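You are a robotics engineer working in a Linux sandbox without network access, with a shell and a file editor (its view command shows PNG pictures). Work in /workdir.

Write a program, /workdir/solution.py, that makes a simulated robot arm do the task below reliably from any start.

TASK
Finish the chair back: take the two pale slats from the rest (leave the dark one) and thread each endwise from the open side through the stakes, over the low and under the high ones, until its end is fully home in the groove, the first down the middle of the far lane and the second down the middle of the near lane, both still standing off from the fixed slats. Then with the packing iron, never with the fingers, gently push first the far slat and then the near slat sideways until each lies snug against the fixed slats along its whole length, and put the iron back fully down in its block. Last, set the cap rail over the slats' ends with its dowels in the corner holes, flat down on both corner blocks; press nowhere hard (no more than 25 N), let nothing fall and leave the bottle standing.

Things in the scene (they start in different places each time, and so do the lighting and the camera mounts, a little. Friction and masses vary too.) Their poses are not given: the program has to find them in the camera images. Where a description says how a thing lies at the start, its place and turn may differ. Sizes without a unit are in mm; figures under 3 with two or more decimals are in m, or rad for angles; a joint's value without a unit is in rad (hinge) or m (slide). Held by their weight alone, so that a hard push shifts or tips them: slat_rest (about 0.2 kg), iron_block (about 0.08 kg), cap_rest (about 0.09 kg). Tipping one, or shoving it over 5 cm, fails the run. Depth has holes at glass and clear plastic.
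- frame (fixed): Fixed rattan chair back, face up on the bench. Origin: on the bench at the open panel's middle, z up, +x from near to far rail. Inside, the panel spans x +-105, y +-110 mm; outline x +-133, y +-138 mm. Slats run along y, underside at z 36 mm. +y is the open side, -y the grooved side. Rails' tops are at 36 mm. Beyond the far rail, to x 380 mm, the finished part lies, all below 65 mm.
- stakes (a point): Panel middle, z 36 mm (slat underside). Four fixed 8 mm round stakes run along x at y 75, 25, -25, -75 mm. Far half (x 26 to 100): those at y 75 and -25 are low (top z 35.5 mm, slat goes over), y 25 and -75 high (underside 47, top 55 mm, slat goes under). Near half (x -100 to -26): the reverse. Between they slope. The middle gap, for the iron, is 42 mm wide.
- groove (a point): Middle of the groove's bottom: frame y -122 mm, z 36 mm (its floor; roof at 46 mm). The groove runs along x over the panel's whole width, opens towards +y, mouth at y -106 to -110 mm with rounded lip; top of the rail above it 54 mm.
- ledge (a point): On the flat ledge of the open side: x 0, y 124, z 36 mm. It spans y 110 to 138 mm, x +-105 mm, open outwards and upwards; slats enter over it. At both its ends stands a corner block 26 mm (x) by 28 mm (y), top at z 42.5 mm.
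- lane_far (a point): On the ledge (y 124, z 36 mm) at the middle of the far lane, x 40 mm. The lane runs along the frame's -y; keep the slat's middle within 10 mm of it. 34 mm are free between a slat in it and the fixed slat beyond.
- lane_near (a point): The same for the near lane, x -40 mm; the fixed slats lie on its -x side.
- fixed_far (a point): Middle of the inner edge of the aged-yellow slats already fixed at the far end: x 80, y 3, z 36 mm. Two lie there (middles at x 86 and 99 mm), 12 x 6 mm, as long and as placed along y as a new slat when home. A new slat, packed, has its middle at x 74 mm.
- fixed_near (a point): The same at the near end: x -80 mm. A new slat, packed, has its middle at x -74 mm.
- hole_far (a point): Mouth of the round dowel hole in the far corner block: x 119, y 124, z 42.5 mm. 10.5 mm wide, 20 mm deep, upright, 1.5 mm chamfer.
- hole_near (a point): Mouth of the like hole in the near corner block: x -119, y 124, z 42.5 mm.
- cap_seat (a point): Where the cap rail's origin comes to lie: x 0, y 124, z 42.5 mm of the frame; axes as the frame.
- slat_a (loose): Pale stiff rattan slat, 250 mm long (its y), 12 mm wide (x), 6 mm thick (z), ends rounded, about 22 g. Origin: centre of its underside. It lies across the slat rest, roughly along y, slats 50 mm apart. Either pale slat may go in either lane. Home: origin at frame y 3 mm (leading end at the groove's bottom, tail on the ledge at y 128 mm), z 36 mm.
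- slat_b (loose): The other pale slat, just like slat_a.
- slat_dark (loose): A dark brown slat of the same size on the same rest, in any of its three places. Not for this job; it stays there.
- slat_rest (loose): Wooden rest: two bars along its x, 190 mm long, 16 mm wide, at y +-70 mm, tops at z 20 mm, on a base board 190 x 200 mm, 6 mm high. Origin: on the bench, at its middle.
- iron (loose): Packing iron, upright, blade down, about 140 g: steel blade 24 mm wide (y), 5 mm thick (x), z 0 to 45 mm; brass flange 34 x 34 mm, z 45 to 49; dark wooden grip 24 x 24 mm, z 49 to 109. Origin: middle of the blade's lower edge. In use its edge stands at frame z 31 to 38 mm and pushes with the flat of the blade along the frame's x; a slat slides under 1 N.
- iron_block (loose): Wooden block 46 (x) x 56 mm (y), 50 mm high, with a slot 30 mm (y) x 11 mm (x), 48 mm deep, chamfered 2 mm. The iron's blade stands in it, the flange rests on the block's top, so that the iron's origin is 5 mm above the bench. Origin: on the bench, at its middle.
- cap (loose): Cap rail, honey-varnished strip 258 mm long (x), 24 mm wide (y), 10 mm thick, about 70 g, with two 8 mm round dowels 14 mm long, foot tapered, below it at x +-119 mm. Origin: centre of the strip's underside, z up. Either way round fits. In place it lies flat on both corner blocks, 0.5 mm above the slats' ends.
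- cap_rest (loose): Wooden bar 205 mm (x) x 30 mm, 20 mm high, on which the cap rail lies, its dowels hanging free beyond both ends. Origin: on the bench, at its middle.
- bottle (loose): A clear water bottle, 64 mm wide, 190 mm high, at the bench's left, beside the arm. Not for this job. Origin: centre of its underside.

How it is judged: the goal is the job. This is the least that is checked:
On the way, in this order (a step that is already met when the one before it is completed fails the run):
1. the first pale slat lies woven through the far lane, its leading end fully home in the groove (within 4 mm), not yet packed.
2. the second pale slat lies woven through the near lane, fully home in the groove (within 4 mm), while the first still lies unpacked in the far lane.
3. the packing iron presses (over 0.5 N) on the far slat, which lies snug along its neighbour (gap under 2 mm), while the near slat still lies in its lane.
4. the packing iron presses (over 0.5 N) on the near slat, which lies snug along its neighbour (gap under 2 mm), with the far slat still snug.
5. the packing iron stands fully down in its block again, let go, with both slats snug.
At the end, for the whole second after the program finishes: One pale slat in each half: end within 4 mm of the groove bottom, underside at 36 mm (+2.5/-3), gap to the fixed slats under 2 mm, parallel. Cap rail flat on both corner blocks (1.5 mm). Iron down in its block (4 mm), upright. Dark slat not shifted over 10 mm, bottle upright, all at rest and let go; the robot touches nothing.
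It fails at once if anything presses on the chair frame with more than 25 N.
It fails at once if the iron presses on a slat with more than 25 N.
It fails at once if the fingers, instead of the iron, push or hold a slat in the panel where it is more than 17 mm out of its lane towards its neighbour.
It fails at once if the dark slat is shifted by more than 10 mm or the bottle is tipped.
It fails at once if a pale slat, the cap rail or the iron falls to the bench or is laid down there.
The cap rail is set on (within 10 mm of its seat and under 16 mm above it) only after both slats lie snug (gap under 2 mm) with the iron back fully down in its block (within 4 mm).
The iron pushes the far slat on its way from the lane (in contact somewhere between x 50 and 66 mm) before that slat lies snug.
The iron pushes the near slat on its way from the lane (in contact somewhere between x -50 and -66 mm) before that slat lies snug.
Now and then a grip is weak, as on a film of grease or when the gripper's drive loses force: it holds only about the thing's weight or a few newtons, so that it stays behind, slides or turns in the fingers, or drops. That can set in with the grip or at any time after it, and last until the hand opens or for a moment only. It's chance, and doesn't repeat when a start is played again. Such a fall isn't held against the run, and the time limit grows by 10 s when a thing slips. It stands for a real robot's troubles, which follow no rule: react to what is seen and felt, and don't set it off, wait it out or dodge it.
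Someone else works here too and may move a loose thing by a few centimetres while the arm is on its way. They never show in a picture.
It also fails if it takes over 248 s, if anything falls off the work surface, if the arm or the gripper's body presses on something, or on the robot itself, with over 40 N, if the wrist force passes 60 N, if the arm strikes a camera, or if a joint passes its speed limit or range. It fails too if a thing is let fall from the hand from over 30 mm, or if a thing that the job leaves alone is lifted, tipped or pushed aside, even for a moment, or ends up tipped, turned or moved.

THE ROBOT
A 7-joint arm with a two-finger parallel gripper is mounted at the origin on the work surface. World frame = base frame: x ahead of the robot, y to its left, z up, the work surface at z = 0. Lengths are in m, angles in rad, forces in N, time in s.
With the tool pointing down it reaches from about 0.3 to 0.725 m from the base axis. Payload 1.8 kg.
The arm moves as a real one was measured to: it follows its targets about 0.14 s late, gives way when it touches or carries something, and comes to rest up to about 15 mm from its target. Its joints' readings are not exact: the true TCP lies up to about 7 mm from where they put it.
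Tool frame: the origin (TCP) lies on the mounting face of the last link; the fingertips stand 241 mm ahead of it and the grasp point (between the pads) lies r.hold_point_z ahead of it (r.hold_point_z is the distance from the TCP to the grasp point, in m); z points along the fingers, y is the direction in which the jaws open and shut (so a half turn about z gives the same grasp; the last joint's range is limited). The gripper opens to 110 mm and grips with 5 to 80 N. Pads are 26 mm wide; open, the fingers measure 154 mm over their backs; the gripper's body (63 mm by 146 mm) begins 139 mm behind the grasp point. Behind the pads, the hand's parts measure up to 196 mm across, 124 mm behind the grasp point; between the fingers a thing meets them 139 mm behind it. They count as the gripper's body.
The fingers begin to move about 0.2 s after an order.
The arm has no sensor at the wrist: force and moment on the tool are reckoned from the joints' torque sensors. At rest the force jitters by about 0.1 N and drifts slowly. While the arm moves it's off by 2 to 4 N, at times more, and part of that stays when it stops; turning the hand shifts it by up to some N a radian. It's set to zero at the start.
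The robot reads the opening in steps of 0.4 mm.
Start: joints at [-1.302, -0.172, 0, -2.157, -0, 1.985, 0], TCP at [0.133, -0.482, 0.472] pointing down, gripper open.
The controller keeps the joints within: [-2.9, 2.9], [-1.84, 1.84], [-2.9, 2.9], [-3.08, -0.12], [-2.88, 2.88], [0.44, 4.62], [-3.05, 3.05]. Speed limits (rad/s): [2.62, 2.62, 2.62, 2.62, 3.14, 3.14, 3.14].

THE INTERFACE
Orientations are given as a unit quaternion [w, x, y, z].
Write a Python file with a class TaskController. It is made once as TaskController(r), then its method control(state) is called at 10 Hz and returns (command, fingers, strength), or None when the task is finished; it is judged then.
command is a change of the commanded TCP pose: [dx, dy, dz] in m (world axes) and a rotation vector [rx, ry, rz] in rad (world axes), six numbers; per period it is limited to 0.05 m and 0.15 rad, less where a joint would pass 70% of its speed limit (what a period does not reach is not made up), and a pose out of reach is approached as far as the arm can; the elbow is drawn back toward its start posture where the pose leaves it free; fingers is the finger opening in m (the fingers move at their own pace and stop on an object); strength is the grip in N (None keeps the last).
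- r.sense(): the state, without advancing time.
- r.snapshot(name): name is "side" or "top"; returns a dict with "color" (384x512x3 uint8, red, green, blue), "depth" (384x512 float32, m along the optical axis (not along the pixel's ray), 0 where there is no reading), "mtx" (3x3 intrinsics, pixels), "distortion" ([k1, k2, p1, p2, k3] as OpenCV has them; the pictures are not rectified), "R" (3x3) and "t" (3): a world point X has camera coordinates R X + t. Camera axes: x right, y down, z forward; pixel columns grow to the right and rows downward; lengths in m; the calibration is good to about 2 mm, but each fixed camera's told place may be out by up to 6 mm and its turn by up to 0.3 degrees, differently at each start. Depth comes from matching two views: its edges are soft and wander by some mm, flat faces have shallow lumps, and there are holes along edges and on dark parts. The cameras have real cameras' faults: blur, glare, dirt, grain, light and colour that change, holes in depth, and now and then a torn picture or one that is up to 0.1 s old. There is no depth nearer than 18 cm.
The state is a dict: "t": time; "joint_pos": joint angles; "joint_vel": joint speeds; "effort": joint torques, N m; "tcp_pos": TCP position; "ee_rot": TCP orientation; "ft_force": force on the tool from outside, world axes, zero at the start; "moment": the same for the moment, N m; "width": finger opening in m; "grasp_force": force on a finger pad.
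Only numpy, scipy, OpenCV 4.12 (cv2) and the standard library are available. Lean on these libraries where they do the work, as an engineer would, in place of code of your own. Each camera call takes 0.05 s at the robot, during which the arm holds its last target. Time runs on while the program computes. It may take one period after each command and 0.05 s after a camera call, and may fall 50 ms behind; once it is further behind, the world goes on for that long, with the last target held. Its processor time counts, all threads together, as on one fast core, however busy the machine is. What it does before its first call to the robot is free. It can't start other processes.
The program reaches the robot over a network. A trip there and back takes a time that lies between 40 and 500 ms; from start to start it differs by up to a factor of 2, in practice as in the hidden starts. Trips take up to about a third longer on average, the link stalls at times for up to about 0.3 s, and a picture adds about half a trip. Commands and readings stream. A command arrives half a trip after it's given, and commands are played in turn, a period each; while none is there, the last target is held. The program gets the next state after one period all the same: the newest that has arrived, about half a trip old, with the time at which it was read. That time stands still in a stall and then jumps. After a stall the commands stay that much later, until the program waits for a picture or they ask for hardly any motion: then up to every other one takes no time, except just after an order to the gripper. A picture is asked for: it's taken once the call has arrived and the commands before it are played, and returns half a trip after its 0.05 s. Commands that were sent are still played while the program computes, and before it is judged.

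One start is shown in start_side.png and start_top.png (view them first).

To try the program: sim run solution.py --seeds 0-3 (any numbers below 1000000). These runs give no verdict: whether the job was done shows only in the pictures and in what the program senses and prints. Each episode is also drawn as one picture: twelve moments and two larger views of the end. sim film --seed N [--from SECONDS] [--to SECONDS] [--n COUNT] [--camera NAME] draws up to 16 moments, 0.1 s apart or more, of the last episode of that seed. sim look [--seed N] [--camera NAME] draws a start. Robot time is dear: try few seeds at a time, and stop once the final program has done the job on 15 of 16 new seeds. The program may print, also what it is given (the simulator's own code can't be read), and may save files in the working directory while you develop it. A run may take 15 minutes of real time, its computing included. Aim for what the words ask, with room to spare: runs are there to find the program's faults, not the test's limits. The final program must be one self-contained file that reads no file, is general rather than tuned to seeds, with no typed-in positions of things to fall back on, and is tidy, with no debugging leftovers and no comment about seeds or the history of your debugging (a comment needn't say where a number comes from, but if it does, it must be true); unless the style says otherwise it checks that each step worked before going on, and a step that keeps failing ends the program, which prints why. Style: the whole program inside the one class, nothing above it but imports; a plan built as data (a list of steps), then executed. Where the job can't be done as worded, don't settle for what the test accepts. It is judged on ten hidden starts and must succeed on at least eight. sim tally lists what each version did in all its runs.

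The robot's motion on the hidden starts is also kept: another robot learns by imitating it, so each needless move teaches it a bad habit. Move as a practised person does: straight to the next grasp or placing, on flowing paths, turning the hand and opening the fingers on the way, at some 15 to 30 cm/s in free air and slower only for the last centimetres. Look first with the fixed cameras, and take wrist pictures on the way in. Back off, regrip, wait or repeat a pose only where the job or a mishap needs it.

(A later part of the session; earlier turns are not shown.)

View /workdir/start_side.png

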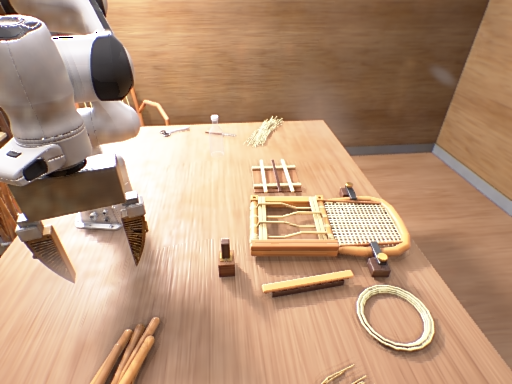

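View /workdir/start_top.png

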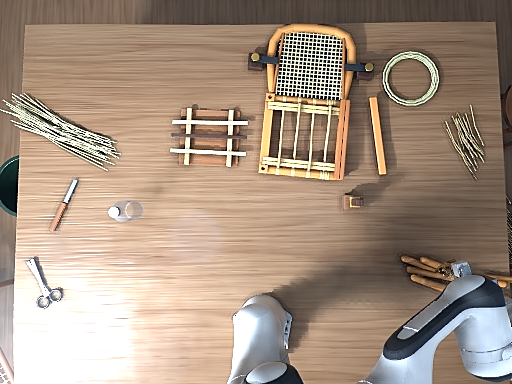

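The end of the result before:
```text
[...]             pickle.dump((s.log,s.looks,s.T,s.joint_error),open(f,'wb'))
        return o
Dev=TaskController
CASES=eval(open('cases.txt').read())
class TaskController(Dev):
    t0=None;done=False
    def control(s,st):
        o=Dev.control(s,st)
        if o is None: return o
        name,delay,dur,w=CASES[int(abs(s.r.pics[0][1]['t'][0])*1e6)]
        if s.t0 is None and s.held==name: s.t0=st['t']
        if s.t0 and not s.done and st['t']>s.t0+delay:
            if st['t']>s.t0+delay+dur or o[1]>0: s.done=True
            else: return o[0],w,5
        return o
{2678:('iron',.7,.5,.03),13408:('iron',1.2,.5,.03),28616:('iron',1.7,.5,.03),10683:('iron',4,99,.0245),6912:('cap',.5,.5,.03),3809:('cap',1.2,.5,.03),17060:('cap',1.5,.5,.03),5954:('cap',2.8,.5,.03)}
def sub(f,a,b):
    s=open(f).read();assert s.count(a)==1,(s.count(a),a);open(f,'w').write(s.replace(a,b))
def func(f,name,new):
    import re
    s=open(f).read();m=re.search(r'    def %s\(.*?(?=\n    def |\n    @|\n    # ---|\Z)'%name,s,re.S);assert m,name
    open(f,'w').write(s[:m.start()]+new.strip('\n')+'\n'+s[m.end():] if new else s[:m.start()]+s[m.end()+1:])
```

```bash
cd /workdir && sed -n 274,292p p_vision.py; grep -n -B3 -A45 "seed 104" l1.txt | head -120; cat an.py; grep -n "dbg\|edges(" *.py | grep -v "^full\|^dev\|^slip\|^solution"
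```

```bash
cd /workdir && cat l1.txt | cut -c1-170 | sed -n 1,260p; ls pics | tail -12
```

```text
        return out

    def edges(self, name, camera, reach):
        """For each visible piece of a body's outline: filter rows, and edge strength across the piece."""
        centre, along, section, side, tone, count = map(np.array, zip(*self.outline(name, camera)))
        T = self.where(name)
        X = self.apply(T, centre[:, None] + section)
        uv, slope, depth = self.project(camera, X)
        tangent = np.einsum("nij,nj->ni", slope[:, 0], along @ T[:3, :3].T)
        length = norm(tangent, axis=1) + 1e-9
        normal = tangent[:, ::-1] * (-1, 1) * (side / length)[:, None]
        rim = np.arange(len(X)), np.einsum("nki,ni->nk", uv, normal).argmax(1)
        X, uv, slope, depth = X[rim], uv[rim], slope[rim], depth[rim]
        nearest = ndimage.map_coordinates(self.views[camera]["nearest"], uv.T[::-1], order=0)
        visible = (length > .25 * norm(along, axis=1) * norm(slope[:, 0], axis=1)) & (nearest > depth - .07)
        if name != "hand":
            visible &= ~self.behind_fingers(camera, X)
        offsets = np.arange(-reach, reach + .1, self.SUBPIXEL)
        samples = (uv[:, None, None] + offsets[:, None, None] * normal[:, None, None]
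113-     62.5    top cap 357 0.00814
114-    The chair back is finished.
115-    d/r_15954.pkl
116:seed 104: ran (77.26 s, 2.5 s of it while the program computed)
117-  peaks (forces smoothed over 0.04 s; joint_speed as a share of its limit): {'wrist_N': 9.21, 'joint_speed': 0.33}
118-  printed:
119-      0.3    rest 3.06 [54.9 53.5] None
120-      6.3    rest 5.81 [61.8] [ 4.5 -1.2  0.   0.   0.  -3.3]
121-      7.6 touch True [[638.3 335.   19.7]]
122-      8.5 grasp far 0.00962 22
123-      9.8    droop 164 0.0106
124-     15.3 home True [39.9  2.6 38.  -5.8  0.2  4.6]
125-     19.0    rest 3.54 [63.2] [-0.  -0.1  0.   0.   0.   0.2]
126-     20.6 grasp near 0.00962 22
127-    21.1 s, weave the near slat: the grip gave
128-     24.3    search 0.712 [0. 0. 0. 0. 0. 0.]
129-     26.1 grasp near 0.0074 22.2
130-    26.3 s, weave the near slat: the grip gave
131-     29.2    search 0.667 [0. 0. 0. 0. 0. 0.]
132-     31.0 grasp near 0.0074 22.4
133-     32.3    droop 174 0.0819
134-    32.3 s, weave the near slat: the slat hangs down from the fingers
135-     35.3    search 0.67 [-0.2 -1.1  0.   0.   0.   0. ]
136-     37.2 grasp near 0.00777 22.1
137-     38.4    droop 206 0.021
138-     43.9 home True [-39.6   2.9  38.5  -4.5  -1.8   3. ]
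139-     47.8    again iron 0.518 0.507 [  0.8   0.2  -0.   -0.   -0.  -37.9]
140-     47.8    top iron 279 0.106
141-     49.6 grasp iron 0.0222 40.2
142-     55.1 packed True [66.   0.2 33.6  0.6 26.6 -0.8]
143-     57.8 packed True [-67.2  -0.4  35.9  -1.4 -24.   -1.1]
144-     61.3    again block 0.569 0.588 [  0.3  -0.7   0.   -0.   -0.  -10.8]
145-     63.2   probe 0 0 [ 0.   0.1  4.9  0.5  0.4 -0. ]
146-     67.1    again cap 0.447 0.433 [ -0.7   3.6  -0.   -0.   -0.  -32.5]
147-     67.1    top cap 642 0.0111
148-     68.7 grasp cap 0.0192 35
149-     73.7   probe 0 0 [ -0.3 123.7  42.   -0.8   1.1  -0.5]
150-     75.8    seated 0.42 0.31
151-     75.8    top cap 239 0.0113
152-    The chair back is finished.
153-    d/r_2465.pkl
154-seed 105: ran (64.08 s, 1.45 s of it while the program computed)
155-  peaks (forces smoothed over 0.04 s; joint_speed as a share of its limit): {'wrist_N': 11.48, 'joint_speed': 0.33}; upsets: ['bottle was moved 29 mm at 24.0 s']
156-  printed:
157-      0.4    rest 3.27 [66.  63.9] None
158-      6.8    rest 5.7 [65.1] [-4.4 -0.8  0.   0.   0.  -0.6]
159-      8.0 touch True [[568.1 396.9  21.8]]
160-      9.1 grasp far 0.00962 19.4
161-     10.4    droop 148 0.0272
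--
239-seed 101 drawn, picture: /workdir/pics/film_61_101.png
240-seed 102 drawn, picture: /workdir/pics/film_61_102.png
241-seed 103 drawn, picture: /workdir/pics/film_61_103.png
242:seed 104 drawn, picture: /workdir/pics/film_61_104.png
243-seed 105 drawn, picture: /workdir/pics/film_61_105.png
244-seed 106 drawn, picture: /workdir/pics/film_61_106.png
245-seed 107 drawn, picture: /workdir/pics/film_61_107.png
246-8 run
import os;os.environ['OPENBLAS_NUM_THREADS']='1'
import sys,pickle,numpy as np,cv2
from pl import plot
from full import TaskController
TaskController.note=lambda s,*a:print(*a) if os.environ.get("V") else None
TaskController.rel=lambda s,n,b="frame":s.between(np.eye(4),np.linalg.inv(s.where(b))@s.where(n))*1e3
from tv import draw
from numpy.linalg import inv
np.set_printoptions(precision=1,suppress=True,linewidth=200)
class RR:
    def __init__(s,l):s.l=l
    def sense(s):return s.l['state']
    def snapshot(s,c):return dict(s.l['pics'][c])
def load(n): return pickle.load(open(f'd/r_{n}.pkl','rb'))
def restore(l):
    c=TaskController(RR(l));c.look();c.T=dict(l['T']);c.P=l['P'].copy();c.joint_error=l['je'].copy();c.held=l['held'];return c
if __name__=='__main__':
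    L,looks,T,je=load(sys.argv[1])
    if len(sys.argv)>2: L=[l for l in L if float(sys.argv[2])<l['st']['t']<float(sys.argv[3])]
    t=[l['st']['t'] for l in L];g=lambda f:np.array([f(l) for l in L])
    plot(t,[('tips',g(lambda l:l['tips'][:2,3])),('z',np.clip(g(lambda l:[l['tips'][2,3],l['goal'][2,3],l['st']['width']]),0,.17)*1e3),('err',np.clip(g(lambda l:l['err'][:3])*1e3,-6,6)),('rot',np.clip(g(lambda l:l['err'][3:])*1e3,-20,20)),('trim',g(lambda l:l['trim'][:3])*1e3),('F',g(lambda l:np.r_[l['st']['ft_force'],l['push'],l['st']['grasp_force']/10]))],'p.png',H=240)
    ims=[]
    for l in looks[1:]:
        c=restore(l);N=[n for n in ('hand','far','near','iron','cap') if n in c.T or n=='hand'];at=c.tips()[:3,3]
        ims.append(np.hstack([draw(c,'top',N,3,(130,150),at+(0,-.06,-.03)),draw(c,'side',N,3,(130,150),at+(0,-.03,.06))]))
    ims+=[ims[0]*0]*(len(ims)%2)
    cv2.imwrite('a.png',np.vstack([np.hstack(ims[i:i+2]) for i in range(0,len(ims),2)]))
bun.py:17:            own,ce,_=c.dbg;ce=ce*1e3-c.BODY[0];hb=np.array(c.BODY[1])/2;body=ce[:,2]>-50
p_vision.py:276:    def edges(self, name, camera, reach):
p_vision.py:320:        seen = [self.edges(name, c, reach) for c in cameras]
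p_vision.py:349:        self.dbg = own[hit], centre[hit], first[hit]
tv.py:15:    pts=np.vstack([c.edges(n,cam,2)[4] for n in names]+[np.zeros((0,4))])
tv2.py:12:    pts=c.edges('frame',cam,2)[4];v=c.views[cam];C=inv(c.T['frame'])@c.T[cam]
```

```text
seed 100: ran (59.39 s, 1.35 s of it while the program computed)
  peaks (forces smoothed over 0.04 s; joint_speed as a share of its limit): {'wrist_N': 10.71, 'joint_speed': 0.34}
  printed:
      0.3    rest 2.98 [72.1 71.5] None
      6.3    rest 6.52 [72.9] [ 3.4  0.7  0.   0.   0.  -0.8]
      7.6 touch True [[614.6 361.5  19.7]]
      8.5 grasp far 0.00962 22
      9.8    droop 186 -0.00835
     15.2 home True [40.2  2.6 38.  -4.1 -0.8  4.6]
     18.6    rest 4.36 [66.6] [ 0.6 -0.1  0.   0.   0.  -2.4]
     20.2 grasp near 0.00962 22
     21.4    droop 249 0.00204
     26.8 home True [-39.2   1.7  38.7  -4.8  -3.3   4.6]
     30.6    again iron 0.451 0.429 [  1.5   1.    0.    0.   -0.  -86.7]
     30.6    top iron 273 0.106
     32.4 grasp iron 0.0226 40
     37.5 packed True [65.8  0.3 33.6  0.3 19.8 -0.9]
     40.3 packed True [-65.7  -0.4  38.   -1.1 -28.5  -1.8]
     43.8    again block 0.557 0.559 [ 0.1 -0.5  0.  -0.   0.  43.3]
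     45.8   probe 0 0 [ 0.3 -0.4  4.9 -0.7 -0.1 -0.1]
     49.5    again cap 0.512 0.52 [ 0.1 -0.5  0.1 -0.  -0.   0. ]
     49.5    top cap 604 0.0121
     51.2 grasp cap 0.0215 35
     56.0   probe 0 0 [  0.4 123.9  42.   -0.9  -0.5  -0.2]
     57.9    seated 0.468 0.342
     57.9    top cap 230 0.0104
    The chair back is finished.
    d/r_26879.pkl
seed 101: ran (60.06 s, 1.39 s of it while the program computed)
  peaks (forces smoothed over 0.04 s; joint_speed as a share of its limit): {'wrist_N': 11.12, 'joint_speed': 0.23}
  printed:
      0.3    rest 3.28 [71.4 71.6] None
      6.8    rest 5.16 [72.8] [ 3.5  1.5  0.   0.   0.  -1.9]
      8.0 touch True [[554.6 383.9  21.4]]
      9.0 grasp far 0.00962 22
     10.3    droop 157 0.0129
     15.9 home True [39.7  2.5 37.6 -3.8  1.2  2.6]
     19.3    rest 4.18 [70.8] [-0.1  0.1  0.   0.   0.   1.8]
     20.9 grasp near 0.00962 22
     22.2    droop 197 0.00632
     27.7 home True [-39.7   1.1  37.9  -4.4   0.    3.7]
     31.5    again iron 0.576 0.576 [0. 0. 0. 0. 0. 0.]
     31.5    top iron 207 0.102
     33.4 grasp iron 0.0222 42.1
     38.5 packed True [66.5  0.2 33.5  2.1 21.8 -0.2]
     41.1 packed True [-65.9  -0.2  35.2  -3.4 -20.1   1. ]
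     44.3    again block 0.594 0.597 [ 0.1 -2.2  0.   0.   0.   0. ]
     46.2   probe 0 0 [ 0.1  0.   4.9  0.5  0.4 -0.2]
     50.2    again cap 0.52 0.515 [-1.  -0.1  0.1 -0.  -0.1  0. ]
     50.2    top cap 692 0.00928
     51.8 grasp cap 0.0215 35
     56.6   probe 0 0 [  0.5 123.9  42.   -0.7  -0.6  -0.3]
     58.6    seated 0.479 0.347
     58.6    top cap 373 0.00721
    The chair back is finished.
    d/r_22290.pkl
seed 102: ran (60.31 s, 1.35 s of it while the program computed)
  peaks (forces smoothed over 0.04 s; joint_speed as a share of its limit): {'wrist_N': 9.33, 'joint_speed': 0.38}; upsets: ['bottle was moved 26 mm at 5.3 s']
  printed:
      0.3    rest 3.09 [68.4 69.5] None
      6.6    rest 6.25 [63.3] [-0.  -0.1  0.   0.   0.  -6.1]
      7.9 touch True [[632.9 364.3  19.7]]
      8.8 grasp far 0.00962 21.8
     10.1    droop 175 0.0179
     15.2 home True [40.2  2.9 38.2 -5.3 -1.9  3.5]
     18.7    rest 4.06 [65.6] [0.  0.1 0.  0.  0.  2.1]
     20.4 grasp near 0.00962 21.8
     21.7    droop 196 0.0108
     26.9 home True [-39.6   2.9  38.6  -5.2  -2.8   2.4]
     30.5    again iron 0.442 0.442 [0. 0. 0. 0. 0. 0.]
     30.5    top iron 184 0.103
     32.5 grasp iron 0.0222 40
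     37.6 packed True [66.2  0.1 33.6 -0.5 26.9  0.2]
     40.4 packed True [-66.5  -0.2  35.4  -0.3 -21.2  -0.9]
     43.6    again block 0.544 0.544 [0. 0. 0. 0. 0. 0.]
     45.4   probe 0 0 [-0.1  0.1  4.9  0.8  1.2 -0.1]
     49.1    again cap 0.516 0.516 [-1.9  0.9 -0.1  0.  -0.1 -0. ]
     49.1    top cap 730 0.0124
     50.7 grasp cap 0.0215 35
     56.8   probe 0 0 [  0.2 123.9  42.2  -0.6   0.1  -0.2]
     58.9    seated 0.438 0.368
     58.9    top cap 168 0.0105
    The chair back is finished.
    d/r_13801.pkl
seed 103: ran (63.96 s, 1.8 s of it while the program computed)
  peaks (forces smoothed over 0.04 s; joint_speed as a share of its limit): {'wrist_N': 8.91, 'joint_speed': 0.24}; upsets: ['bottle was moved 18 mm at 4.3 s']
  printed:
      0.3    rest 2.97 [60.4 61.4] None
      5.6    rest 5.96 [60.7] [3.4 0.5 0.  0.  0.  0.2]
      6.8 touch True [[503.  216.9  21. ]]
      7.8 grasp far 0.00962 22
    8.0 s, weave the far slat: the grip gave
     10.8    search 0.639 [-0.5  3.4  0.   0.   0.   7.5]
     12.6 grasp far 0.00777 22.1
     13.9    droop 176 0.0348
     19.1 home True [39.9  1.1 37.6 -4.5 -0.1 -0.5]
     22.5    rest 4.69 [59.5] [ 0.  -0.1  0.   0.   0.  -3.6]
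     24.1 grasp near 0.00777 22.1
     25.4    droop 253 0.0213
     30.6 home True [-40.7   1.6  37.5  -4.7   4.8   4.3]
     34.3    again iron 0.493 0.493 [0. 0. 0. 0. 0. 0.]
     34.3    top iron 293 0.103
     36.2 grasp iron 0.0222 40.1
     41.6 packed True [66.6  0.1 33.8  2.4 25.8  0.7]
     44.3 packed True [-66.6  -0.5  35.1  -7.  -21.7   3.1]
     47.6    again block 0.536 0.515 [ -0.4  -0.8   0.    0.   -0.  -16.2]
     49.4   probe 0 0 [-0.1  0.2  4.8  0.3  0.8  0.1]
     54.2    again cap 0.532 0.555 [-1.1 -0.1  0.1 -0.   0.1 -0. ]
     54.2    top cap 702 0.00911
     55.9 grasp cap 0.02 35
     60.5   probe 0 0 [ -0.4 123.6  41.7  -0.5   1.2  -0.4]
     62.5    seated 0.475 0.378
     62.5    top cap 357 0.00814
    The chair back is finished.
    d/r_15954.pkl
seed 104: ran (77.26 s, 2.5 s of it while the program computed)
  peaks (forces smoothed over 0.04 s; joint_speed as a share of its limit): {'wrist_N': 9.21, 'joint_speed': 0.33}
  printed:
      0.3    rest 3.06 [54.9 53.5] None
      6.3    rest 5.81 [61.8] [ 4.5 -1.2  0.   0.   0.  -3.3]
      7.6 touch True [[638.3 335.   19.7]]
      8.5 grasp far 0.00962 22
      9.8    droop 164 0.0106
     15.3 home True [39.9  2.6 38.  -5.8  0.2  4.6]
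     19.0    rest 3.54 [63.2] [-0.  -0.1  0.   0.   0.   0.2]
     20.6 grasp near 0.00962 22
    21.1 s, weave the near slat: the grip gave
     24.3    search 0.712 [0. 0. 0. 0. 0. 0.]
     26.1 grasp near 0.0074 22.2
    26.3 s, weave the near slat: the grip gave
     29.2    search 0.667 [0. 0. 0. 0. 0. 0.]
     31.0 grasp near 0.0074 22.4
     32.3    droop 174 0.0819
    32.3 s, weave the near slat: the slat hangs down from the fingers
     35.3    search 0.67 [-0.2 -1.1  0.   0.   0.   0. ]
     37.2 grasp near 0.00777 22.1
     38.4    droop 206 0.021
     43.9 home True [-39.6   2.9  38.5  -4.5  -1.8   3. ]
     47.8    again iron 0.518 0.507 [  0.8   0.2  -0.   -0.   -0.  -37.9]
     47.8    top iron 279 0.106
     49.6 grasp iron 0.0222 40.2
     55.1 packed True [66.   0.2 33.6  0.6 26.6 -0.8]
     57.8 packed True [-67.2  -0.4  35.9  -1.4 -24.   -1.1]
     61.3    again block 0.569 0.588 [  0.3  -0.7   0.   -0.   -0.  -10.8]
     63.2   probe 0 0 [ 0.   0.1  4.9  0.5  0.4 -0. ]
     67.1    again cap 0.447 0.433 [ -0.7   3.6  -0.   -0.   -0.  -32.5]
     67.1    top cap 642 0.0111
     68.7 grasp cap 0.0192 35
     73.7   probe 0 0 [ -0.3 123.7  42.   -0.8   1.1  -0.5]
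     75.8    seated 0.42 0.31
     75.8    top cap 239 0.0113
    The chair back is finished.
    d/r_2465.pkl
seed 105: ran (64.08 s, 1.45 s of it while the program computed)
  peaks (forces smoothed over 0.04 s; joint_speed as a share of its limit): {'wrist_N': 11.48, 'joint_speed': 0.33}; upsets: ['bottle was moved 29 mm at 24.0 s']
  printed:
      0.4    rest 3.27 [66.  63.9] None
      6.8    rest 5.7 [65.1] [-4.4 -0.8  0.   0.   0.  -0.6]
      8.0 touch True [[568.1 396.9  21.8]]
      9.1 grasp far 0.00962 19.4
     10.4    droop 148 0.0272
     16.4 home True [40.3  1.9 37.5 -3.4  0.4  4.9]
     20.5    rest 4.17 [65.1] [-0.  -0.   0.   0.   0.   1.3]
     22.2 grasp near 0.00962 19.3
     23.5    droop 182 0.0177
     28.8 home True [-40.    2.4  38.1  -5.8  -0.1  -0.2]
     33.0    again iron 0.491 0.491 [0. 0. 0. 0. 0. 0.]
     33.0    top iron 266 0.103
     35.0 grasp iron 0.0218 40
     40.6 packed True [66.6  0.1 33.6  1.5 25.4 -0.2]
     43.2 packed True [-65.7  -0.1  35.5  -1.7 -22.4   0.1]
     47.1    again block 0.638 0.641 [ 0.6 -1.   0.  -0.   0.  16.2]
     49.0   probe 0 0 [ 0.  -0.   4.9  0.1  0.3 -0. ]
     53.6    again cap 0.483 0.496 [-1.1 -0.2  0.  -0.   0.1 -0. ]
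     53.6    top cap 733 0.0102
     55.1 grasp cap 0.0215 35
     60.5   probe 0 0 [  0.5 123.9  41.9  -0.7  -0.5  -0.1]
     62.6    seated 0.432 0.344
     62.6    top cap 351 0.00717
    The chair back is finished.
    d/r_28931.pkl
seed 106: ran (63.36 s, 1.3 s of it while the program computed)
  peaks (forces smoothed over 0.04 s; joint_speed as a share of its limit): {'wrist_N': 11.01, 'joint_speed': 0.27}
  printed:
      0.4    rest 3.21 [69.7 69.3] None
      6.0    rest 5.6 [70.3] [-0.2 -0.1  0.   0.   0.   3.7]
      7.3 touch True [[446.2 294.8  20.7]]
      8.5 grasp far 0.00962 22.1
      9.8    droop 204 0.00471
     15.7 home True [40.   1.9 37.9 -6.1  0.2  2.8]
     19.3    rest 4.12 [69.6] [-0.   0.1  0.   0.   0.  -2.4]
     21.6 grasp near 0.00962 22
     22.9    droop 215 0.0223
     28.4 home True [-39.6   2.8  38.4  -5.   -1.2   3.1]
     32.4    again iron 0.507 0.507 [0. 0. 0. 0. 0. 0.]
     32.4    top iron 252 0.103
     34.4 grasp iron 0.0222 40
     39.8 packed True [65.9 -0.1 33.5  0.2 29.1  0.5]
     42.5 packed True [-66.3   0.   35.8  -1.5 -26.    0.6]
     45.8    again block 0.592 0.621 [-0.8 -1.9 -0.  -0.  -0.  43.3]
     47.7   probe 0 0 [0.2 0.1 4.8 0.  0.1 0.1]
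     52.5    again cap 0.555 0.549 [ -2.3  -0.3   0.   -0.   -0.2 -10. ]
     52.5    top cap 589 0.00893
     54.5 grasp cap 0.0215 35
     59.7   probe 0 0 [  0.2 123.4  41.7  -1.2  -0.   -1.3]
     61.9    seated 0.501 0.395
     61.9    top cap 402 0.00739
    The chair back is finished.
    d/r_18847.pkl
seed 107: ran (61.38 s, 1.37 s of it while the program computed)
  peaks (forces smoothed over 0.04 s; joint_speed as a share of its limit): {'wrist_N': 10.93, 'joint_speed': 0.34}
  printed:
      0.4    rest 3.29 [74.1 71.3] None
      6.8    rest 5.93 [71.8] [ 0.   0.2  0.   0.   0.  -0.1]
      8.2 touch True [[570.  397.2  19.3]]
      9.2 grasp far 0.00962 22
     10.6    droop 174 0.00316
     16.0 home True [40.1  2.4 37.8 -5.   0.4  3.9]
     19.6    rest 4.17 [68.] [-0.  -0.1  0.   0.   0.  -2.7]
     21.3 grasp near 0.00962 22
     22.7    droop 209 -0.00505
     27.7 home True [-39.9   2.1  38.2  -6.1  -0.1  -0.1]
     31.5    again iron 0.488 0.494 [  0.    0.    0.   -0.   -0.  -37.9]
     31.5    top iron 199 0.101
     33.4 grasp iron 0.0222 40
     38.4 packed True [66.5  0.1 33.7  1.4 24.1 -0.9]
     41.0 packed True [-66.   -0.3  35.4  -1.8 -21.2  -0.7]
     44.2    again block 0.601 0.596 [  0.6  -2.3   0.   -0.   -0.  -65. ]
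     46.0   probe 0 0 [ 0.1  0.1  4.9  0.4  0.3 -0.1]
     49.9    again cap 0.552 0.54 [-0.8 -1.1  0.2 -0.1 -0.1  2.5]
     49.9    top cap 674 0.00939
     51.5 grasp cap 0.0215 33.3
     57.7   probe 0 0 [  0.5 124.   41.8  -0.6  -0.6  -0.1]
     59.9    seated 0.465 0.346
     59.9    top cap 289 0.00713
    The chair back is finished.
    d/r_8327.pkl
seed 100 drawn, picture: /workdir/pics/film_61_100.png
seed 101 drawn, picture: /workdir/pics/film_61_101.png
seed 102 drawn, picture: /workdir/pics/film_61_102.png
seed 103 drawn, picture: /workdir/pics/film_61_103.png
seed 104 drawn, picture: /workdir/pics/film_61_104.png
seed 105 drawn, picture: /workdir/pics/film_61_105.png
seed 106 drawn, picture: /workdir/pics/film_61_106.png
seed 107 drawn, picture: /workdir/pics/film_61_107.png
8 run
film_53_7.png
film_61_100.png
film_61_101.png
film_61_102.png
film_61_103.png
film_61_104.png
film_61_105.png
film_61_106.png
film_61_107.png
film_6_2.png
film_6_3.png
part_0_6.png
```

```bash
cd /workdir && python3 -c "
import an,numpy as np
L,looks,T,je=an.load(2465)
for l in L:
    s=l['st'];t=s['t']
    if 20<t<22.5 or 25.5<t<27.5 or 30.5<t<33.6 or 36.8<t<38.5: print('%.2f w %.2f f %.1f z %.1f'%(t,s['width']*1e3,s['grasp_force'],l['tips'][2,3]*1e3),s['ft_force'],l['held'])
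"; python3 an.py 2465
```

View /workdir/pics/film_61_104.png

```text
20.02 w 29.97 f 0.0 z 21.4 [ 0.  -0.9  0.2] None
20.12 w 29.97 f 0.0 z 21.0 [ 0.2 -0.6  0.1] None
20.23 w 29.97 f 0.0 z 21.0 [ 0.2 -0.6  0.3] None
20.32 w 29.97 f 0.0 z 21.0 [ 0.2 -0.6  0.5] None
20.43 w 29.97 f 0.0 z 20.9 [ 0.2 -0.6  0.5] None
20.52 w 28.49 f 0.0 z 20.9 [ 0.2 -0.6  0.5] None
20.62 w 9.62 f 22.0 z 20.9 [ 0.1 -0.7  0.7] near
20.73 w 9.62 f 22.0 z 20.9 [ 0.2 -0.7  0.4] near
20.82 w 8.14 f 17.8 z 21.4 [ 0.2 -0.5 -0.2] near
20.93 w 8.51 f 17.1 z 24.0 [ 0.1 -0.5 -0.8] near
21.02 w 8.51 f 17.1 z 29.7 [ 0.8 -0.9 -1.3] near
21.12 w 7.40 f 22.2 z 37.5 [ 0.8 -0.7 -0.7] near
21.23 w 7.40 f 22.2 z 45.0 [-0.  0. -0.] near
21.24 w 7.40 f 22.2 z 46.0 [-0.2 -0.2  0.2] near
21.43 w 7.40 f 22.2 z 44.0 [-0.3  0.1  1.3] near
21.52 w 7.40 f 22.2 z 37.3 [-0.7 -0.5 -0.4] near
21.62 w 7.40 f 22.2 z 31.2 [ 0.  -0.6  0.1] near
21.73 w 7.40 f 22.2 z 26.7 [ 0.2 -0.4 -0. ] near
21.82 w 7.40 f 22.2 z 24.0 [ 0.1 -0.6  0.3] near
21.93 w 7.40 f 22.2 z 22.9 [ 0.5 -0.8  0.9] near
22.02 w 7.40 f 22.2 z 22.4 [ 0.3 -0.8  1. ] near
22.12 w 7.40 f 22.2 z 22.1 [ 0.2 -0.8  0.9] near
22.23 w 7.40 f 22.2 z 22.0 [ 0.3 -0.9  1. ] None
22.32 w 7.40 f 22.2 z 22.0 [ 0.3 -0.8  1.1] None
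22.43 w 7.40 f 22.2 z 22.0 [ 0.2 -0.7  1.1] None
25.53 w 29.97 f 0.0 z 21.7 [-0.1  0.6  0.6] None
25.63 w 29.97 f 0.0 z 21.2 [0.  0.6 0.3] None
25.73 w 29.97 f 0.0 z 21.2 [-0.1  0.6  0.4] None
25.83 w 29.97 f 0.0 z 21.2 [-0.1  0.6  0.1] None
25.93 w 29.97 f 0.0 z 21.2 [-0.1  0.5  0.2] None
26.03 w 28.49 f 0.0 z 21.2 [-0.1  0.4  0.2] None
26.13 w 7.40 f 22.2 z 21.2 [-0.1  0.3  0.2] near
26.23 w 7.40 f 22.1 z 21.2 [-0.1  0.5  0.2] near
26.33 w 9.62 f 8.6 z 21.3 [ 0.   0.5 -0.5] near
26.43 w 9.62 f 7.5 z 23.5 [ 0.3  0.6 -1.3] near
26.53 w 9.62 f 7.5 z 27.8 [ 0.  -0.4  0.1] near
26.63 w 9.62 f 7.5 z 29.3 [ 0.4 -0.  -0. ] near
26.73 w 9.62 f 7.5 z 29.3 [ 0.3 -0.2 -0.4] near
26.83 w 9.62 f 7.5 z 29.2 [ 0.3 -0.3 -0.6] near
26.93 w 9.62 f 7.5 z 28.9 [ 0.1 -0.4 -0.1] near
27.03 w 9.62 f 7.5 z 26.6 [ 0.3 -0.2 -0.2] near
27.13 w 9.62 f 7.5 z 23.6 [ 0.4 -0.2 -0.3] near
27.23 w 9.62 f 7.5 z 21.6 [ 0.3 -0.1 -0.1] near
27.33 w 9.62 f 7.5 z 21.0 [-0.  -0.2  1. ] near
27.43 w 9.62 f 7.5 z 21.0 [ 0.  -0.3  1. ] None
30.53 w 29.97 f 0.0 z 21.0 [ 0.1 -0.1  0.3] None
30.63 w 29.97 f 0.0 z 21.1 [ 0.3 -0.2  0.6] None
30.73 w 29.97 f 0.0 z 21.1 [ 0.2 -0.3  0.6] None
30.83 w 29.97 f 0.0 z 21.1 [ 0.2 -0.3  0.6] None
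30.93 w 28.49 f 0.0 z 21.1 [ 0.1 -0.3  0.5] None
31.03 w 7.40 f 22.4 z 21.1 [ 0.1 -0.4  0.6] near
31.13 w 7.40 f 22.3 z 21.1 [ 0.1 -0.4  0.5] near
31.23 w 8.51 f 15.6 z 21.3 [ 0.2 -0.3 -0.1] near
31.33 w 8.51 f 14.8 z 23.7 [ 0.2 -0.7 -0.7] near
31.43 w 8.51 f 14.7 z 29.5 [-0.3 -1.1 -1.6] near
31.53 w 7.40 f 22.2 z 37.5 [ 0.2 -1.1 -1.1] near
31.63 w 7.40 f 22.2 z 45.1 [ 0.  -1.6 -0.5] near
31.73 w 7.40 f 22.2 z 50.1 [ 0.3 -1.  -0.7] near
31.83 w 7.40 f 22.2 z 52.0 [ 0.7 -1.2 -0.9] near
31.93 w 7.40 f 22.2 z 51.9 [ 0.4 -1.1 -1.3] near
32.38 w 7.40 f 22.2 z 51.9 [ 0.3 -1.2 -1. ] near
32.48 w 7.40 f 22.2 z 51.8 [ 0.2 -1.3 -0.7] near
32.58 w 7.40 f 22.2 z 50.1 [ 0.4 -1.3  0.1] near
32.68 w 7.40 f 22.2 z 45.2 [-0.1 -1.1 -0.1] near
32.78 w 7.40 f 22.2 z 38.4 [-0.2 -0.2 -0.8] near
32.88 w 7.40 f 22.2 z 31.7 [-0.6  0.1 -0.2] near
32.98 w 7.40 f 22.2 z 26.6 [-0.   0.1 -0.4] near
33.08 w 7.40 f 22.2 z 23.6 [ 0.4 -0.5 -0.2] near
33.18 w 7.40 f 22.2 z 22.3 [ 0.5 -0.6  0.1] near
33.28 w 7.40 f 22.3 z 22.0 [ 0.6 -0.6  0.5] near
33.38 w 7.40 f 22.3 z 22.0 [ 0.4 -0.6  0.4] near
33.48 w 7.40 f 22.3 z 22.0 [ 0.5 -0.8  0.3] near
33.58 w 7.40 f 22.3 z 22.0 [ 0.3 -0.7  0.3] None
36.86 w 29.97 f 0.0 z 21.0 [ 0.3 -0.   0.5] None
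36.96 w 29.97 f 0.0 z 21.0 [ 0.4 -0.1  0.6] None
37.06 w 28.49 f 0.0 z 21.0 [ 0.4 -0.   0.6] None
37.16 w 7.77 f 22.1 z 21.0 [ 0.3 -0.1  0.5] near
37.26 w 7.40 f 22.1 z 21.0 [ 0.4 -0.1  0.6] near
37.36 w 7.40 f 22.1 z 21.1 [ 0.4  0.1 -0.2] near
37.46 w 7.40 f 22.1 z 23.6 [ 0.4  0.2 -1. ] near
37.56 w 7.40 f 22.1 z 29.5 [ 0.2  0.1 -1.2] near
37.66 w 7.40 f 22.1 z 37.5 [ 0.3 -0.8 -1.7] near
37.76 w 7.40 f 22.1 z 45.1 [ 0.5 -0.9 -0.5] near
37.86 w 7.40 f 22.1 z 50.1 [-0.3 -1.1 -0.4] near
37.96 w 7.40 f 22.1 z 52.1 [ 0.3 -0.8 -0.1] near
38.06 w 7.40 f 22.1 z 52.1 [ 0.3 -0.8 -0.5] near
```

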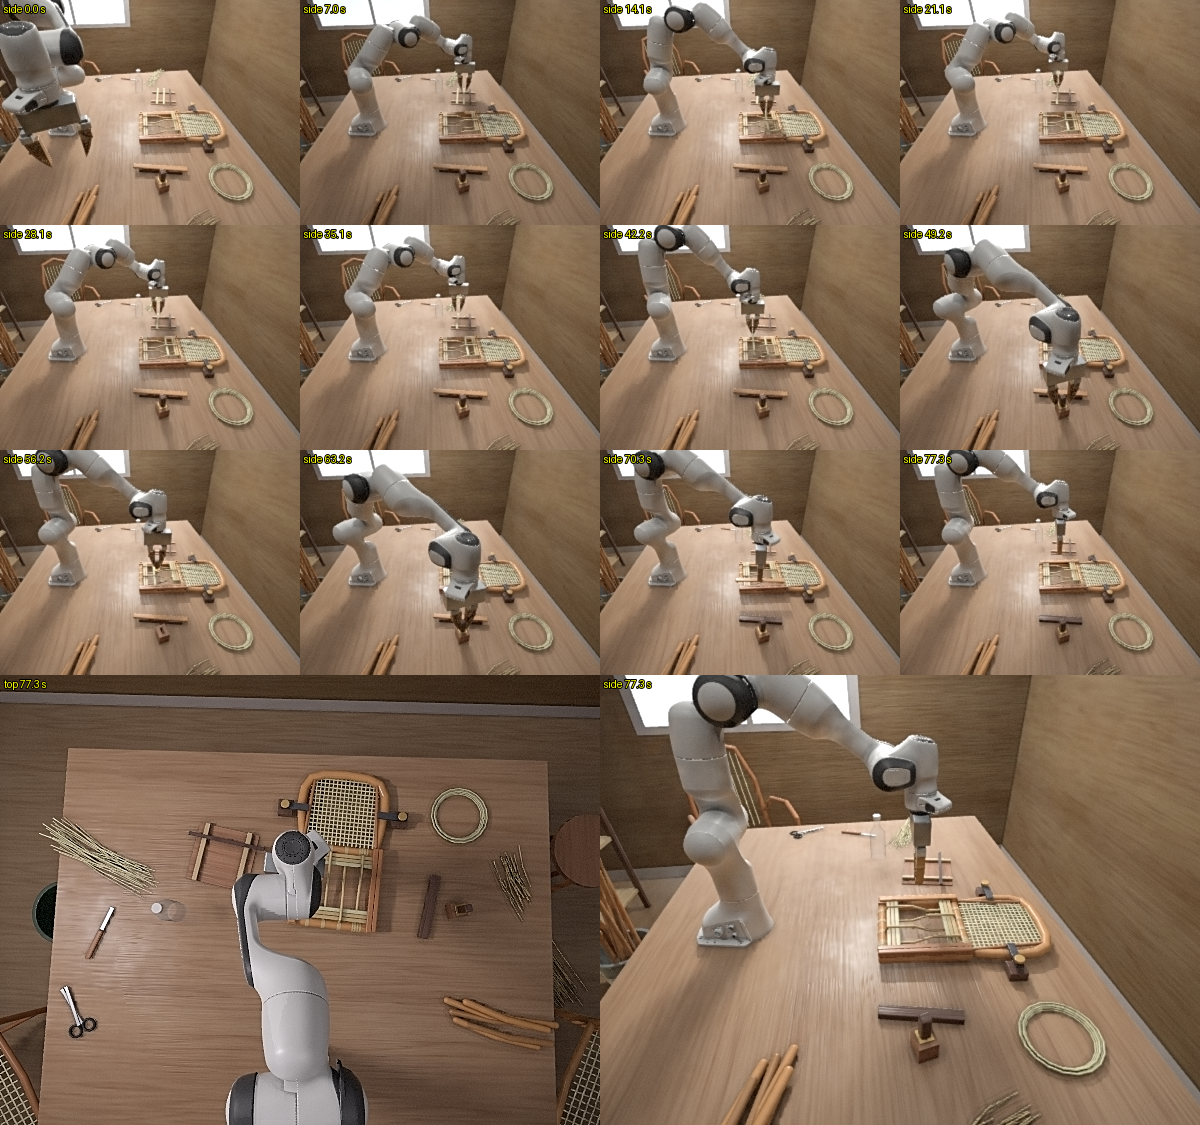

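```bash
cd /workdir && python3 -c "
import pickle,glob,numpy as np,itertools
for f in sorted(glob.glob('d/r_*.pkl')+glob.glob('old/**/r_*.pkl',recursive=True)):
    L=pickle.load(open(f,'rb'))[0]
    o=[]
    for h,g in itertools.groupby(L,key=lambda l:l['held']):
        g=list(g)
        if h and len(g)>3:
            F=np.array([l['st']['grasp_force'] for l in g[1:]]);w=np.array([l['st']['width'] for l in g[1:]])*1e3
            o.append('%s F%.0f w%.1f-%.1f%s'%(h,F.min(),w.min(),w.max(),' *@%d/%d'%(F.argmin(),len(F)) if F.min()<.9*np.median(F) or np.ptp(w)>1 else ''))
    print(f,' | '.join(o))
"
```

```text
d/r_13801.pkl far F22 w9.6-9.6 | near F22 w9.6-9.6 | iron F40 w22.2-22.2 | cap F35 w21.5-21.5
d/r_15954.pkl far F6 w7.4-10.0 *@3/12 | far F18 w7.4-8.1 | near F22 w7.4-7.4 | iron F40 w21.8-22.2 | cap F35 w20.0-20.0
d/r_18847.pkl far F22 w9.6-9.6 | near F22 w9.6-9.6 | iron F40 w21.8-22.2 | cap F35 w21.5-21.5
d/r_22290.pkl far F22 w9.6-9.6 | near F22 w9.6-9.6 | iron F40 w21.8-22.2 | cap F35 w21.5-21.5
d/r_2465.pkl far F22 w9.6-9.6 | near F17 w7.4-9.6 *@3/15 | near F7 w7.4-9.6 *@9/12 | near F15 w7.4-8.5 *@3/21 | near F22 w7.4-7.4 | iron F40 w21.8-22.2 | cap F35 w19.2-19.2
d/r_26879.pkl far F22 w9.6-9.6 | near F22 w9.6-9.6 | iron F40 w22.6-22.6 | cap F35 w21.5-21.5
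d/r_28931.pkl far F22 w9.6-9.6 | near F22 w9.6-9.6 | iron F40 w21.8-22.2 | cap F35 w21.5-21.5
d/r_8327.pkl far F22 w9.6-9.6 | near F22 w9.6-9.6 | iron F40 w21.8-22.2 | cap F35 w21.5-21.5
old/r_10683.pkl far F0 w2.2-15.9 *@33/38 | far F22 w9.6-9.6 | far F22 w9.6-9.6 | near F22 w9.6-9.6 | iron F40 w21.8-22.2 | cap F35 w19.6-19.6
old/r_11776.pkl far F22 w9.6-9.6 | near F1 w9.6-11.8 *@67/73 | near F0 w3.3-11.8 *@4/13 | near F22 w7.8-7.8 | iron F40 w21.8-22.2 | cap F35 w18.9-18.9
old/r_13408.pkl far F0 w1.5-15.9 *@18/24 | far F22 w9.2-9.2 | near F22 w9.6-9.6 | iron F40 w22.2-22.2 | cap F35 w21.5-21.5
old/r_17060.pkl far F22 w9.6-9.6 | near F22 w9.6-9.6 | iron F40 w21.8-22.2 | cap F35 w21.5-21.5
old/r_22615.pkl far F2 w7.4-11.5 *@3/13 | far F22 w7.4-7.8 | near F22 w7.8-7.8 | iron F40 w21.8-22.2 | cap F35 w19.2-19.2
old/r_25532.pkl far F22 w9.6-9.6 | near F0 w2.2-15.9 *@21/28 | near F22 w9.6-9.6 | iron F40 w22.2-22.6 | cap F35 w21.5-21.5
old/r_2678.pkl far F1 w9.6-11.8 *@23/44 | far F22 w9.6-9.6 | near F22 w9.6-9.6 | iron F40 w22.2-22.2 | cap F35 w21.5-21.5
old/r_28616.pkl far F2 w7.4-11.5 *@56/63 | far F22 w7.4-7.4 | near F1 w7.8-11.8 *@22/54 | near F22 w7.8-7.8 | iron F40 w21.8-22.2 | cap F35 w20.0-20.0
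old/r_3809.pkl far F22 w9.6-9.6 | near F22 w9.6-9.6 | iron F40 w21.8-22.2 | cap F35 w21.5-21.5
old/r_45896.pkl far F1 w8.5-11.8 *@12/13 | far F22 w7.8-7.8 | far F22 w7.8-7.8 | far F22 w7.8-7.8
old/r_5954.pkl far F22 w9.6-9.6 | near F22 w9.6-9.6 | iron F40 w21.8-22.2 | cap F35 w21.5-21.5
old/r_6250.pkl far F22 w9.6-9.6 | near F22 w9.2-9.2 | iron F40 w22.2-22.2 | cap F35 w21.5-21.5
old/r_6912.pkl far F22 w9.6-9.6 | near F22 w9.6-9.6 | iron F40 w21.8-22.2 | cap F35 w21.5-21.5
old/r_8079.pkl far F22 w7.4-9.6 *@10/55 | far F22 w7.8-7.8 | far F19 w7.8-8.1 | far F22 w7.8-7.8
```

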